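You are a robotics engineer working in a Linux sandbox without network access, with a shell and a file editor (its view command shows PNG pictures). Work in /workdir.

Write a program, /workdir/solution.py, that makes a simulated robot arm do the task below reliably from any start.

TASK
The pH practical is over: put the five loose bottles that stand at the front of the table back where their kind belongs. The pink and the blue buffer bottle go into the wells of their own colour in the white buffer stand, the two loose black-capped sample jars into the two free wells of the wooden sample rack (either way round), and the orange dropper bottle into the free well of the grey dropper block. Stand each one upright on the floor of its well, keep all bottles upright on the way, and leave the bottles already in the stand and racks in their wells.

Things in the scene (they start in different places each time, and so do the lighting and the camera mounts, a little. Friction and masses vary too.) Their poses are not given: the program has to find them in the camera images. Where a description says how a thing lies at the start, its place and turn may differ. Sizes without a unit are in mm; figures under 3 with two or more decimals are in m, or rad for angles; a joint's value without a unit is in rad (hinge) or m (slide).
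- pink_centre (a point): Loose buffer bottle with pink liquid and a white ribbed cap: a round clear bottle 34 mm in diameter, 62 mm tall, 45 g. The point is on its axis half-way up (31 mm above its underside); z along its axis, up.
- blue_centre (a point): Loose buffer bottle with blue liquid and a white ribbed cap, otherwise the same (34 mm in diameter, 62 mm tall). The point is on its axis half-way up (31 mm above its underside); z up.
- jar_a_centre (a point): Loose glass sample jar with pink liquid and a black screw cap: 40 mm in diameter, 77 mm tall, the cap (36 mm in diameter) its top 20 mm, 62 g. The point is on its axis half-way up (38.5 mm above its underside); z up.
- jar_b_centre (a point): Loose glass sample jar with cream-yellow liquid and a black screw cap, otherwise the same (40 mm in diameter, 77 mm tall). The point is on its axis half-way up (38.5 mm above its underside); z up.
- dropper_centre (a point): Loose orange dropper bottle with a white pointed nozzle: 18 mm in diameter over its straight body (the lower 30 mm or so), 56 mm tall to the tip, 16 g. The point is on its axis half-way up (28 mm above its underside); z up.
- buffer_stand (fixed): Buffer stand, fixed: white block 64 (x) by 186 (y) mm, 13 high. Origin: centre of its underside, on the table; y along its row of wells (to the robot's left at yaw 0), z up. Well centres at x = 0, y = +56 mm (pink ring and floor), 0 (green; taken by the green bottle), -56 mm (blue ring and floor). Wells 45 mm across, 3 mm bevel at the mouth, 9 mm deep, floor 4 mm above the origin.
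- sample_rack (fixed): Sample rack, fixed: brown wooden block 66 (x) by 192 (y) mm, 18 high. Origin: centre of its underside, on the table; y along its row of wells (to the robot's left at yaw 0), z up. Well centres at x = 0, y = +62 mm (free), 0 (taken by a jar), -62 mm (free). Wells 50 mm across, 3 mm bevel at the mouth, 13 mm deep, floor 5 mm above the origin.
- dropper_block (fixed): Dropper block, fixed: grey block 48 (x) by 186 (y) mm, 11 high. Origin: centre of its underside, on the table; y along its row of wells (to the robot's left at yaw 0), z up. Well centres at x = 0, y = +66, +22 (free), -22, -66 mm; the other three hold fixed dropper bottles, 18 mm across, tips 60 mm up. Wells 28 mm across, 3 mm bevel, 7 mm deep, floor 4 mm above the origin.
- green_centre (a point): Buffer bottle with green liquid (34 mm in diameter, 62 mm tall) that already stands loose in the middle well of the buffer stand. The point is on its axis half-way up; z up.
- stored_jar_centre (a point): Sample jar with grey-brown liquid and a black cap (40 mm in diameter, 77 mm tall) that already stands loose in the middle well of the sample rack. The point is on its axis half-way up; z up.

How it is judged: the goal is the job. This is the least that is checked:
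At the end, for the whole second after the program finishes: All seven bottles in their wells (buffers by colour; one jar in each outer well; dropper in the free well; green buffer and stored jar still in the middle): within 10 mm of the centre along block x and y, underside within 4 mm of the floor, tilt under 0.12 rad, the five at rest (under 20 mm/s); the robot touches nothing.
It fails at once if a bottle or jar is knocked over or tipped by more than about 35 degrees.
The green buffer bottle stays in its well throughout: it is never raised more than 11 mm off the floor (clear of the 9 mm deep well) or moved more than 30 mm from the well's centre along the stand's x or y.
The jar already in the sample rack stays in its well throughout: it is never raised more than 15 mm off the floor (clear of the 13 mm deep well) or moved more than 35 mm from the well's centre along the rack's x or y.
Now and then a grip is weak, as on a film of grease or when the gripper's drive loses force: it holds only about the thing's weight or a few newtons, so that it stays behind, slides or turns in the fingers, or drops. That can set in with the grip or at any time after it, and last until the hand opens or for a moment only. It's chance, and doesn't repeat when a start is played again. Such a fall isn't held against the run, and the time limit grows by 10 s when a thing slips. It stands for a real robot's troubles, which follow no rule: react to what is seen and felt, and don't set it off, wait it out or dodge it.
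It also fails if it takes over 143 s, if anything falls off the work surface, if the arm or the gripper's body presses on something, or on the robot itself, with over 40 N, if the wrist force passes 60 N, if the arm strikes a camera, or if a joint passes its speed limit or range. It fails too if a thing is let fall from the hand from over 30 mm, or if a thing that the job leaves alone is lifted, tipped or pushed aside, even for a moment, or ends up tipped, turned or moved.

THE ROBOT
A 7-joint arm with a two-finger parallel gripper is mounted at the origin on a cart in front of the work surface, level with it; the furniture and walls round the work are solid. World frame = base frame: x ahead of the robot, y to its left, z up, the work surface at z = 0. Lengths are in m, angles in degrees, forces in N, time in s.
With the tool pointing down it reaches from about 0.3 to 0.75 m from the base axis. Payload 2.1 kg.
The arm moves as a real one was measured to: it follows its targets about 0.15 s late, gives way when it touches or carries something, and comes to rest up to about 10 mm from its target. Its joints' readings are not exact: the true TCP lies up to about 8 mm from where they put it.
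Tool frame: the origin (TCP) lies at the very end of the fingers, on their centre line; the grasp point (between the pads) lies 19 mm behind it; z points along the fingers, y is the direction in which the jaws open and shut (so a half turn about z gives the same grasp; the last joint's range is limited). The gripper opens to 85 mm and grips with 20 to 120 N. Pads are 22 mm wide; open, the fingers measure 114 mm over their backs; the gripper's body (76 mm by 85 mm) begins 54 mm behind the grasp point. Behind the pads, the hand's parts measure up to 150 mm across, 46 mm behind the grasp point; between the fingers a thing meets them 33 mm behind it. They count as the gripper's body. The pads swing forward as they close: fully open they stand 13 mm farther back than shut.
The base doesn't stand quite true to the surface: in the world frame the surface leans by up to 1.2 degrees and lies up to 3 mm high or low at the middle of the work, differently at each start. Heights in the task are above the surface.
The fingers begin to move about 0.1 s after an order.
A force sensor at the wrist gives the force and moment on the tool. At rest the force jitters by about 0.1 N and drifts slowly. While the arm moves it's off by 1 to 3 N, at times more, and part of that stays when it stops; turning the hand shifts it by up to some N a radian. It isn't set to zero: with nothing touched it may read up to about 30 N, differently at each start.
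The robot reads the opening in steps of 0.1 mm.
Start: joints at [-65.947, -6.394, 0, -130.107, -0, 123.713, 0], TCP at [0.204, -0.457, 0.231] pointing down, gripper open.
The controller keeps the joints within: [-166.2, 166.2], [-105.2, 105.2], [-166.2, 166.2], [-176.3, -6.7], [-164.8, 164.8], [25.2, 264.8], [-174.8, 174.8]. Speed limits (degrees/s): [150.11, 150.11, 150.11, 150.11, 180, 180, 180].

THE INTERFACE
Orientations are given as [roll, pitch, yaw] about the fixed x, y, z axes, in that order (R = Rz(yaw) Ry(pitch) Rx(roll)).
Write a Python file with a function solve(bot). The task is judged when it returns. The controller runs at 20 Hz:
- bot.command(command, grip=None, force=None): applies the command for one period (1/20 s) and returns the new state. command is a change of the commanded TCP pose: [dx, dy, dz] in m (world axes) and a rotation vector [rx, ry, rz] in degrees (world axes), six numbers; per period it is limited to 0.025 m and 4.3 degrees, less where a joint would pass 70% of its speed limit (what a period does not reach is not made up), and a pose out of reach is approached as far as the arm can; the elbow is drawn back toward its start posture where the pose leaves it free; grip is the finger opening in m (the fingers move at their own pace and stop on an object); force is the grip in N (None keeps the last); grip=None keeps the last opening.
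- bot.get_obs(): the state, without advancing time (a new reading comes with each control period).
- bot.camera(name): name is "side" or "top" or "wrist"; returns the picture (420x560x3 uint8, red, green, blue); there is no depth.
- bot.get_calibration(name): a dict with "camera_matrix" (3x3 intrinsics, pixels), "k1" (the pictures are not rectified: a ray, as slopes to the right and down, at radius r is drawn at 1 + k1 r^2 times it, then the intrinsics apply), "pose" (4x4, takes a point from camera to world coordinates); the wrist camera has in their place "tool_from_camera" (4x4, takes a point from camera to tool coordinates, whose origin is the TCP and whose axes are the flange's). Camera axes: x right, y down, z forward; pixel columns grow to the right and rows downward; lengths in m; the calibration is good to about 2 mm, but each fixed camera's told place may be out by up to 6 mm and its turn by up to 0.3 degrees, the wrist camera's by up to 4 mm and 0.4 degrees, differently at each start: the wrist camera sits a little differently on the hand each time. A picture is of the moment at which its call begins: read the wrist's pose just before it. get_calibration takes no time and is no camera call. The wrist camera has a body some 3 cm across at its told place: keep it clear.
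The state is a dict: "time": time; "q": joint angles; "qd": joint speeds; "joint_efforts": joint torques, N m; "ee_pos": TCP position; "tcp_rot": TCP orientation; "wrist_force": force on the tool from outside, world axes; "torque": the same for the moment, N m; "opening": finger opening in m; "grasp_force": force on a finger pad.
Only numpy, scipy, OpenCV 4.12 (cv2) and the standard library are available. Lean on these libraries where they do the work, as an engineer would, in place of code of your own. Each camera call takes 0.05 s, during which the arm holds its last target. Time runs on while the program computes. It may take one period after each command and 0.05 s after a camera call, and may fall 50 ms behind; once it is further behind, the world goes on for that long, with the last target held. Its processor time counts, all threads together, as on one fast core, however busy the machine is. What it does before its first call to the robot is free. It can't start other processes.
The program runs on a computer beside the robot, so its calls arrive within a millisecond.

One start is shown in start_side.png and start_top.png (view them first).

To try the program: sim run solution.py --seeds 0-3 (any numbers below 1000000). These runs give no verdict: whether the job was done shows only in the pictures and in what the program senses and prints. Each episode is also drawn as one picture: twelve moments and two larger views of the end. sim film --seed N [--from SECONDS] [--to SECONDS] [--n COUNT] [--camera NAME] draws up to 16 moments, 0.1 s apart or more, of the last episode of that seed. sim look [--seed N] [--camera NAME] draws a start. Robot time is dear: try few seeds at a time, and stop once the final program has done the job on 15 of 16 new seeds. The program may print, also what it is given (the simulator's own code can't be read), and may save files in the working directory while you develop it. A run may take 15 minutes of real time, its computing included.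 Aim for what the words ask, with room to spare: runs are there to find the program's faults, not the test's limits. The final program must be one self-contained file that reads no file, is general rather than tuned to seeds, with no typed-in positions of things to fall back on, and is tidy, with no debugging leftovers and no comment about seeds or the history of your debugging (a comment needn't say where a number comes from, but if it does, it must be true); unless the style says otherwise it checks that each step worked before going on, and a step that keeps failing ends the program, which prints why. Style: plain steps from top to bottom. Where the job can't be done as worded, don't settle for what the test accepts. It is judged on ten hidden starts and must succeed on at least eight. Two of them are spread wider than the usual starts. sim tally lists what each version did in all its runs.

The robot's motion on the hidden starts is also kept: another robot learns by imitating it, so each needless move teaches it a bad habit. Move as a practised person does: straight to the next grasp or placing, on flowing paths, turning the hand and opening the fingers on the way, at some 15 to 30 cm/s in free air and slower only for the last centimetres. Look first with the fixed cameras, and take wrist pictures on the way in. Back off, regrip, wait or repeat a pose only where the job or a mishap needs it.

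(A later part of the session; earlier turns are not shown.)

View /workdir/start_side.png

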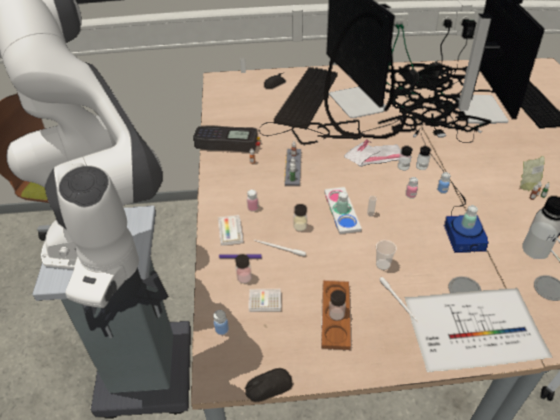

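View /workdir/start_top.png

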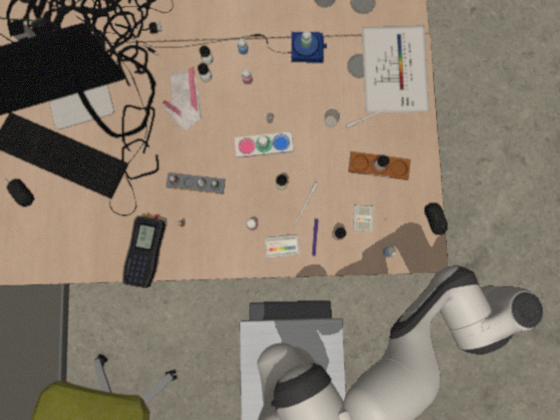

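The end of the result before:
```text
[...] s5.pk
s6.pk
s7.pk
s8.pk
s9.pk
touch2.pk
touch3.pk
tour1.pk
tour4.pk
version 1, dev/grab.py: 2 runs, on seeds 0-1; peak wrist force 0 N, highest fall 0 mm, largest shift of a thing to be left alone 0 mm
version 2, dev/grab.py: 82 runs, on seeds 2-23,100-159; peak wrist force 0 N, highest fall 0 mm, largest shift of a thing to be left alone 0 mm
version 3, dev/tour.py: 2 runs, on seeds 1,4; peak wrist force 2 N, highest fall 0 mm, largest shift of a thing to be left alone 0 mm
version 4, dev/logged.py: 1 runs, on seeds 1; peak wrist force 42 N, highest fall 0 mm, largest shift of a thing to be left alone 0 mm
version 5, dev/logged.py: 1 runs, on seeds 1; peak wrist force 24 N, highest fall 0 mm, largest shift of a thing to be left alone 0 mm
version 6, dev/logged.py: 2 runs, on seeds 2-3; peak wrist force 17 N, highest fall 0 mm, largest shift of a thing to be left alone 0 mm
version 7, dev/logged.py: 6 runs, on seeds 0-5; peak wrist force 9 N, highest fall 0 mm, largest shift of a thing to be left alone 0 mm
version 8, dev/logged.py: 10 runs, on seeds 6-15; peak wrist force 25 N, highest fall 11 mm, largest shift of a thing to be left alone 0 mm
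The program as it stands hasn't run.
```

```bash
cd /workdir; sed -n 335,702p solution.py
```

View /workdir/start_top.png

View /workdir/start_side.png

```text
        others = [2 * other.place - self.correct(other.place) for other in self.bottles if other is not bottle]
        place = best_place((new + 0.2 * standing) * away_from(others, 35 * MM) * away_from(bottle.not_at, 30 * MM))
        self.unconfirmed.pop(bottle, None)
        return place


# ---------------------------------------------------------------- wrist camera

def half_way(colours, pixels, normals):
    """Move edge pixels along their normals to where the colour is half-way between its two sides."""
    profile = sample(colours, pixels[:, None] + normals[:, None] * np.linspace(-2.5, 2.5, 11)[:, None])
    jump = profile[:, :1] - profile[:, -1:]
    inside = ((profile - profile[:, -1:]) * jump).sum(-1) / ((jump ** 2).sum(-1) + 1)
    return pixels + normals * np.clip(5.5 * (inside.mean(1, keepdims=True) - 0.5), -1.2, 1.2)


class Track:
    """A thing's pose and its uncertainty, refined by fitting its outline to wrist pictures.

    The thing is a list of convex parts (corners, contrast), the farthest from the camera first.
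    """

    def __init__(self, parts, place, axes, sigma_mm, sigma_degrees):
        self.parts, self.place, self.axes = parts, np.array(place, float), axes
        self.covariance = np.diag(np.r_[np.multiply(sigma_mm, MM), np.radians(sigma_degrees)] ** 2 + 1e-12)
        self.last_eye, self.fits = None, 0

    @property
    def scatter(self):
        """The standard deviation of its place on the table."""
        return np.sqrt(self.covariance.diagonal()[:2].max())

    def pixels(self, view, points, change=np.zeros(6)):
        turned = points @ self.axes.T
        return view.project(turned + np.cross(change[3:], turned) + self.place + change[:3])

    def outline(self, view, hidden, any_background):
        """The visible outline: points on the thing, outward normals in the picture, contrasts."""
        hidden, found = hidden.copy(), []
        for corners, contrast in reversed(self.parts):
            hull = cv2.convexHull(np.float32(self.pixels(view, corners)), clockwise=True, returnPoints=False)[:, 0]
            loop = corners[np.append(hull, hull[0])]
            run = np.r_[0, np.cumsum(np.linalg.norm(np.diff(self.pixels(view, loop), axis=0), axis=1))]
            stations = np.linspace(0, run[-1], int(np.clip(run[-1] / 4, 40, 150)), endpoint=False)
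            points = np.stack([np.interp(stations, run, c) for c in loop.T], -1)
            pixels = np.clip(self.pixels(view, points), -2000, 2000)
            along = np.roll(pixels, -1, 0) - np.roll(pixels, 1, 0)
            normals = along[:, ::-1] * [-1, 1] / (np.linalg.norm(along, axis=1, keepdims=True) + 1e-9)
            seen = (sample(hidden, pixels[None])[0] == 0) & (any(contrast) or any_background)
            found.append(np.c_[points, normals, np.tile(contrast, (len(points), 1))][seen])
            cv2.fillPoly(hidden, [pixels.astype(np.int32)], 255)
        return np.split(np.vstack(found), [3, 5], axis=1)

    def fit(self, view, hidden, prior, any_background):
        """Fit one picture; return the pose change, its covariance and the share of the outline found."""
        points, normals, contrast = self.outline(view, hidden, any_background)
        if len(points) < 25:
            return None, None, 0.0
        start, picture = self.pixels(view, points), view.tones
        ground = np.median(sample(picture, (start + 30 * normals)[None])[0], axis=0)

        def edges(pixels, gap):
            inner, outer = (sample(picture, pixels + side * normals[:, None]) - ground for side in (-gap, gap))
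            if any_background:
                return np.linalg.norm((inner - outer) * [0.6, 0.8, 0.5], axis=-1)
            inner, outer = (np.clip(np.einsum("nki,ni->nk", t, contrast), -0.05, 0.33) for t in (inner, outer))
            return inner - outer

        # Slide the whole outline to where it agrees best with the picture.
        motion = np.stack([(self.pixels(view, points, 1e-4 * axis) - start) / 1e-4 for axis in np.eye(6)], -1)
        scatter = motion.mean(0) @ prior @ motion.mean(0).T + (9 if any_background else 64) * np.eye(2)
        reach = np.minimum(np.sqrt(scatter.diagonal()), 16).astype(int)
        shifts = 3 * np.mgrid[-reach[0]:reach[0] + 1, -reach[1]:reach[1] + 1].reshape(2, -1).T
        agreement = np.clip(edges(start[:, None] + shifts, 4), -0.1, 0.2).mean(0)
        agreement -= 0.001 * (shifts @ np.linalg.inv(scatter) * shifts).sum(1)
        pixels = start + shifts[agreement.argmax()]

        # Pull each point to the nearest edge and solve for the pose, giving outliers little weight.
        slopes, change = np.einsum("ni,nij->nj", normals, motion), np.zeros(6)
        for window in (7, 4, 2):
            steps = np.arange(-window, window + 0.1, 0.5)
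            strength = edges(pixels[:, None] + normals[:, None] * steps[:, None], 1.5)
            peak = strength.argmax(1)
            clear = ramp(strength.max(1), 0.03, 0.1) * (np.abs(steps[peak]) < window)
            found = half_way(view.colours, pixels + normals * steps[peak, None], normals)
            offset = ((found - self.pixels(view, points, change)) * normals).sum(1) + slopes @ change
            miss = steps[peak] / 2
            for _ in range(3):
                weight = clear / (1 + (3 * miss / window) ** 2) / 1.5 ** 2
                covariance = np.linalg.inv(np.linalg.inv(prior) + slopes.T @ (slopes * weight[:, None]))
                change = covariance @ slopes.T @ (weight * offset)
                miss = offset - slopes @ change
            pixels = self.pixels(view, points, change)
        hits = (clear > 0.3) & (np.abs(miss) < 1.3)
        return change, covariance, hits.mean() if hits.sum() >= 20 else 0.0

    def update(self, view, hidden, any_background=False):
        """Take in one picture; return the share of the outline found in it, or 0 if it was too little."""
        eye, blur = view.pose[:3, 3], np.r_[0.025 * view.velocity, 0, 0, 0]
        shifts_only = np.diag([1, 1, 1, 0, 0, 0])
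        if self.last_eye is not None:   # the arm's own errors change as it moves
            self.covariance += shifts_only * (0.4 * MM + 0.012 * min(np.linalg.norm(eye - self.last_eye), 0.1)) ** 2
        self.last_eye = eye
        doubt = np.outer(blur, blur) + shifts_only * ((0.5 * MM) ** 2 + 0.15 * blur @ blur)
        slack = shifts_only * (3 * MM) ** 2 * (not any_background)
        change, covariance, share = self.fit(view, hidden, self.covariance + doubt + slack, any_background)
        if share < 0.42:
            return 0.0
        if change @ np.linalg.solve(self.covariance + doubt + covariance, change) > 12:
            self.covariance += np.outer(change, change)   # the nearer, newer picture overrules the old ones
        gain = self.covariance @ np.linalg.inv(self.covariance + doubt)
        self.covariance += gain @ covariance @ gain.T - gain @ self.covariance
        change = gain @ change
        self.place = self.place + change[:3]
        self.axes = Rotation.from_rotvec(change[3:]).as_matrix() @ self.axes
        self.fits += 1
        return share


class WristCamera:
    """The hand's frame has its origin at the TCP, z up the fingers and y along the jaws."""

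    def __init__(self, bot):
        self.bot, self.calibration = bot, bot.get_calibration("wrist")
        self.mount = np.diag([1, -1, -1, 1]) @ self.calibration["tool_from_camera"]
        self.last_shot = 0.0

    def find_mount(self):
        """Correct the camera's told place by where it sees the pads of the fully open fingers."""
        inner = self.bot.get_obs()["opening"] / 2
        pads = [(box((-0.0098, 0.0098), (y, y + 0.007), (0.014, 0.042)), BLACK) for y in (inner, -inner - 0.007)]
        back = MM * np.array([(-16, 50, 10), (-16, 70, 10), (-16, 70, 50), (-10, 43, 50), (-10, 48, 18)])
        track = Track(pads, [0, 0, 0], np.eye(3), [3, 3, 3], [0, 0, 0])
        if not track.update(self.shoot()[1], self.mask(back, back * [1, -1, 1])):
            print("The fingers are not clear in the wrist picture; going by the camera's told place.")
        self.mount[:3, 3] -= track.place

    def ready(self):
        return self.bot.get_obs()["time"] > self.last_shot + 0.27

    def shoot(self):
        """Return one picture as a view of the world and as a view of the hand, and the fingers as solids."""
        state = self.bot.get_obs()
        image, self.last_shot = self.bot.camera("wrist"), state["time"]
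        hand = np.eye(4)
        hand[:3, :3], hand[:3, 3] = hand_axes(state), state["ee_pos"]
        velocity = (jacobian(state) @ np.radians(state["qd"]))[:3]
        finger = MM * np.array([(-11, -1, 0), (11, -1, 0), (-11, 11, 0), (12, -1, 45), (-14, 30, 35),
                                (-14, 70, 60), (20, -4, 60)]) + [0, state["opening"] / 2, 0]
        return (View(image, self.calibration, hand @ self.mount, velocity), View(image, self.calibration, self.mount),
                (finger, finger * [1, -1, 1]))

    def mask(self, *solids):
        """Where the picture's border and convex solids, given in the hand's frame, hide the view."""
        hidden, view = np.full((420, 560), 255, np.uint8), View(None, self.calibration, self.mount)
        hidden[4:-4, 4:-4] = 0
        for corners in solids:
            cv2.fillConvexPoly(hidden, cv2.convexHull(view.project(corners).astype(np.int32)), 255)
        return hidden


# ---------------------------------------------------------------- motion

PERIOD, LAG = 0.05, 0.15
GRIP_FORCE = 40
FINGER_ROOM = 16 * MM      # between each open pad and the bottle
LINKS = ((0, 0.333, 0), (0, 0, -90), (0, 0.316, 90), (0.0825, 0, 90), (-0.0825, 0.384, -90), (0, 0, 90), (0.088, 0, 90))
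JOINT_FRICTION = np.radians([0, 0.4, 0.15, 0.05, 1.1, 1.4, 0.25])   # how far a moving joint trails its target
JOINT_DRAG = np.array([-0.02, 0.02, -0.02, 0.05, 0.01, 0.03, 0])    # its lag beyond LAG
GAIN_P, GAIN_I, GAIN_D = 0.33, 2.5, 0.03
TRIM_LIMIT = np.repeat([15 * MM, np.radians(3)], 3)


def hand_axes(state):
    return Rotation.from_euler("xyz", state["tcp_rot"], degrees=True).as_matrix() * [1, -1, -1]


def jacobian(state):
    """How the TCP moves and turns with each joint; LINKS are the arm's Denavit-Hartenberg parameters."""
    frame, axes, origins = np.eye(4), [], []
    for (along, up, twist), angle in zip(LINKS, state["q"]):
        link = np.eye(4)
        link[:3, :3] = Rotation.from_euler("XZ", [twist, angle], degrees=True).as_matrix()
        link[:3, 3] = up * link[:3, 2] + [along, 0, 0]
        frame = frame @ link
        axes.append(frame[:3, 2])
        origins.append(frame[:3, 3])
    return np.c_[np.cross(axes, state["ee_pos"] - np.array(origins)), axes].T


def difference(pose, place, axes):
    return np.r_[pose[:3] - place, Rotation.from_matrix(turn(*pose[3:]) @ axes.T).as_rotvec()]


def ease(share):
    return 0.5 - 0.5 * np.cos(np.pi * np.clip(share, 0, 1))


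def unease(share):
    return np.arccos(1 - 2 * np.clip(share, 0, 1)) / np.pi


class Arm:
    """Moves the hand (x, y, z, yaw, pitch) along a sum of smooth strokes, which blend where they overlap."""

    def __init__(self, bot):
        self.bot, self.state = bot, bot.get_obs()
        self.sent_place, self.sent_axes = self.place, hand_axes(self.state)
        self.home = np.r_[self.place, np.radians(self.state["tcp_rot"][2]), 0]
        self.goal, self.strokes, self.grip = self.home.copy(), [], None
        self.trim, self.error, self.error_time = np.zeros(6), np.zeros(6), 0.0
        self.forces = deque([self.state["wrist_force"][2]], 24)

    @property
    def now(self):
        return self.bot.get_obs()["time"]

    @property
    def place(self):
        return np.array(self.state["ee_pos"])

    @property
    def pressure(self):
        """The upward force on the hand beyond what it has felt over the last second."""
        return self.forces[-1] - np.median(self.forces)

    def planned(self, time):
        return self.goal - sum((1 - ease((time - start) / duration)) * change for start, duration, change in self.strokes)

    def stroke(self, duration, delay=0.0, **target):
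        goal = np.array([target.get(name, old) for name, old in zip(("x", "y", "z", "yaw", "pitch"), self.goal)])
        self.strokes.append((self.now + delay, duration, goal - self.goal))
        self.goal = goal

    def halt(self):
        self.goal, self.strokes = self.planned(self.now), []

    def time_left(self):
        return max((start + duration + LAG - self.now for start, duration, _ in self.strokes), default=0)

    def tick(self):
        """Send one command, with the joints' friction allowed for and the remaining error fed back."""
        self.state, now = self.bot.get_obs(), self.now
        due = np.mean([self.planned(now - LAG + offset) for offset in (-0.1, 0, 0.1)], axis=0)
        present, ahead = self.planned(now), self.planned(now + PERIOD)
        error = np.clip(difference(due, self.place, hand_axes(self.state)), -TRIM_LIMIT, TRIM_LIMIT)
        rate = (error - self.error) / max(now - self.error_time, PERIOD)
        self.error, self.error_time = error, now
        self.trim = np.clip(self.trim + GAIN_I * PERIOD * error, -TRIM_LIMIT, TRIM_LIMIT)
        columns = jacobian(self.state)
        speeds = np.linalg.pinv(columns, 0.02) @ difference(ahead, present[:3], turn(*present[3:])) / PERIOD
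        push = self.trim + GAIN_P * error + GAIN_D * rate
        push += columns @ (JOINT_FRICTION * np.tanh(speeds / 0.03) + JOINT_DRAG * speeds)
        step, spin = np.split(difference(ahead, self.sent_place, self.sent_axes) + push, 2)
        step *= min(1, 0.024 / (np.linalg.norm(step) + 1e-9))
        spin *= min(1, np.radians(4) / (np.linalg.norm(spin) + 1e-9))
        self.sent_place, self.sent_axes = self.sent_place + step, Rotation.from_rotvec(spin).as_matrix() @ self.sent_axes
        self.state = self.bot.command([*step, *np.degrees(spin)], self.grip, GRIP_FORCE)
        self.forces.append(self.state["wrist_force"][2])
        self.strokes = [stroke for stroke in self.strokes if stroke[0] + stroke[1] + 2 * LAG > now]

    def wait(self, seconds):
        for _ in range(round(seconds / PERIOD)):
            self.tick()

    def finish(self):
        """Run the strokes out and let the hand arrive."""
        self.wait(self.time_left())
        for _ in range(20):
            if np.linalg.norm(self.place - self.goal[:3]) < 2.5 * MM:
                break
            self.tick()

    def steer(self, target, also_height):
        """Bend the move under way toward a better-known target."""
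        self.stroke(0.35, x=target[0], y=target[1], z=target[2] if also_height else self.goal[2])

    def arch(self, target, yaw, obstacles, hang=0.0, fall_time=1.0):
        """Start up and over everything in the way; return the times of leaving and of being free to start down.

        hang is how far a held thing reaches below the fingertips.
        """
        start = self.goal.copy()
        way, swing = target[:2] - start[:2], abs(yaw - start[3])
        across = 0.3 + max(np.linalg.norm(way) / 0.21, swing / 0.8, 0.2)
        times = np.linspace(0, across, 80)
        share = ease(times / across)
        gaps = np.linalg.norm(start[:2] + share[:, None, None] * way - obstacles[:, :2], axis=-1) - obstacles[:, 2]
        needed = np.where(gaps < 0.07, obstacles[:, 3] + 0.018, 0.07).max(1) + hang
        under_way = np.minimum(share, 1 - share) * max(np.linalg.norm(way), 0.05 * swing) > 3 * MM
        peak = max(needed.max() + 0.012, target[2])
        rise_time = 0.3 + abs(peak - start[2]) / 0.17
        cleared = rise_time * unease((needed - start[2]) / max(peak - start[2], MM))
        delay = np.max(cleared - times, where=under_way, initial=0)
        spare = fall_time * unease((peak - needed) / max(peak - target[2], MM))
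        self.stroke(rise_time if peak > start[2] else max(rise_time, across), z=peak)
        self.stroke(across, delay, x=target[0], y=target[1], yaw=yaw)
        return self.now + delay, self.now + max(delay + np.max(times - spare, where=under_way, initial=0), rise_time)

    def go(self, target, yaw, obstacles, hang=0.0):
        _, clear = self.arch(target, yaw, obstacles, hang)
        self.stroke(1.0, clear - self.now, z=target[2])
        self.finish()

    def touch_down(self, lowest):
        """Follow the descent under way with a creep until the hand feels support; tell whether it did."""
        touched = False
        while not touched and self.planned(self.now - LAG)[2] > lowest:
            if self.goal[2] > self.planned(self.now + 0.25)[2] - 6 * MM:
                self.stroke(0.2, z=self.goal[2] - 0.02 * PERIOD)
            self.tick()
            touched = self.pressure > 3
        self.goal, self.strokes = self.planned(self.now - LAG), []
        self.goal[2] = self.place[2]
        return touched

    def open(self, radius, room=FINGER_ROOM):
        self.grip = 2 * (radius + room)
        self.wait(0.3)

    def close(self, radius):
        """Close the fingers; tell whether they hold something of that radius."""
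        self.grip = 0.0
        for _ in range(20):
            before = self.state["opening"]
            self.tick()
            if self.state["opening"] < 2 * radius + 4 * MM and before - self.state["opening"] < 0.4 * MM:
                break
        return -7 * MM < self.state["opening"] - 2 * radius < 3 * MM

    def empty(self):
        return self.state["opening"] < 10 * MM


# ---------------------------------------------------------------- one bottle

class Job:
    """The steps that take one bottle to one well. Each leaves bottle.state at what has to be done next."""

    def __init__(self, arm, camera, scene, bottle, holder, well):
        self.arm, self.camera, self.scene = arm, camera, scene
        self.bottle, self.kind, self.holder, self.well = bottle, bottle.kind, holder, well
        self.in_hand, self.lean = np.zeros(3), 0.0   # the held bottle's underside and pitch in the hand's frame
        self.picked_at, self.high_landing, self.failures = None, None, 0

    def fail(self, state, reason):
        self.bottle.state = state
        raise Failure(reason)

    def placing_yaw(self):
        """Jaws across the row of wells, as far as the last joint allows."""
        x, y, _ = self.holder.well(self.well)
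        return max(self.holder.yaw - np.pi / 2, np.arctan2(y, x) - np.radians(162))

    def picking_yaw(self):
        """The least turn of the hand that keeps the open fingers clear of the bottle's neighbours."""
        centre, radius = self.bottle.place[:2], self.kind.radius
        tall = self.scene.obstacles(but=self.bottle)
        low = self.scene.correct(GRID[self.scene.clutter > 0.6])[:, :2] - centre
        low = low[np.abs(np.linalg.norm(low, axis=1) - radius - 0.04) < 0.025]
        before, after = self.arm.goal[3], self.placing_yaw()

        def cost(yaw):
            def gap(points, half_width, half_length):
                local = np.abs(points @ turn(yaw)[:2, :2]) - [half_width, radius + half_length]
                return np.linalg.norm(np.maximum(local, 0), axis=1)
            crowding = (ramp(gap(tall[:, :2] - centre, 0.018, 0.042) - tall[:, 2], 0.02, -0.02) ** 2).sum()
            litter = ramp(gap(low, 0.011, 0.027), 0.012, 0).sum()
```

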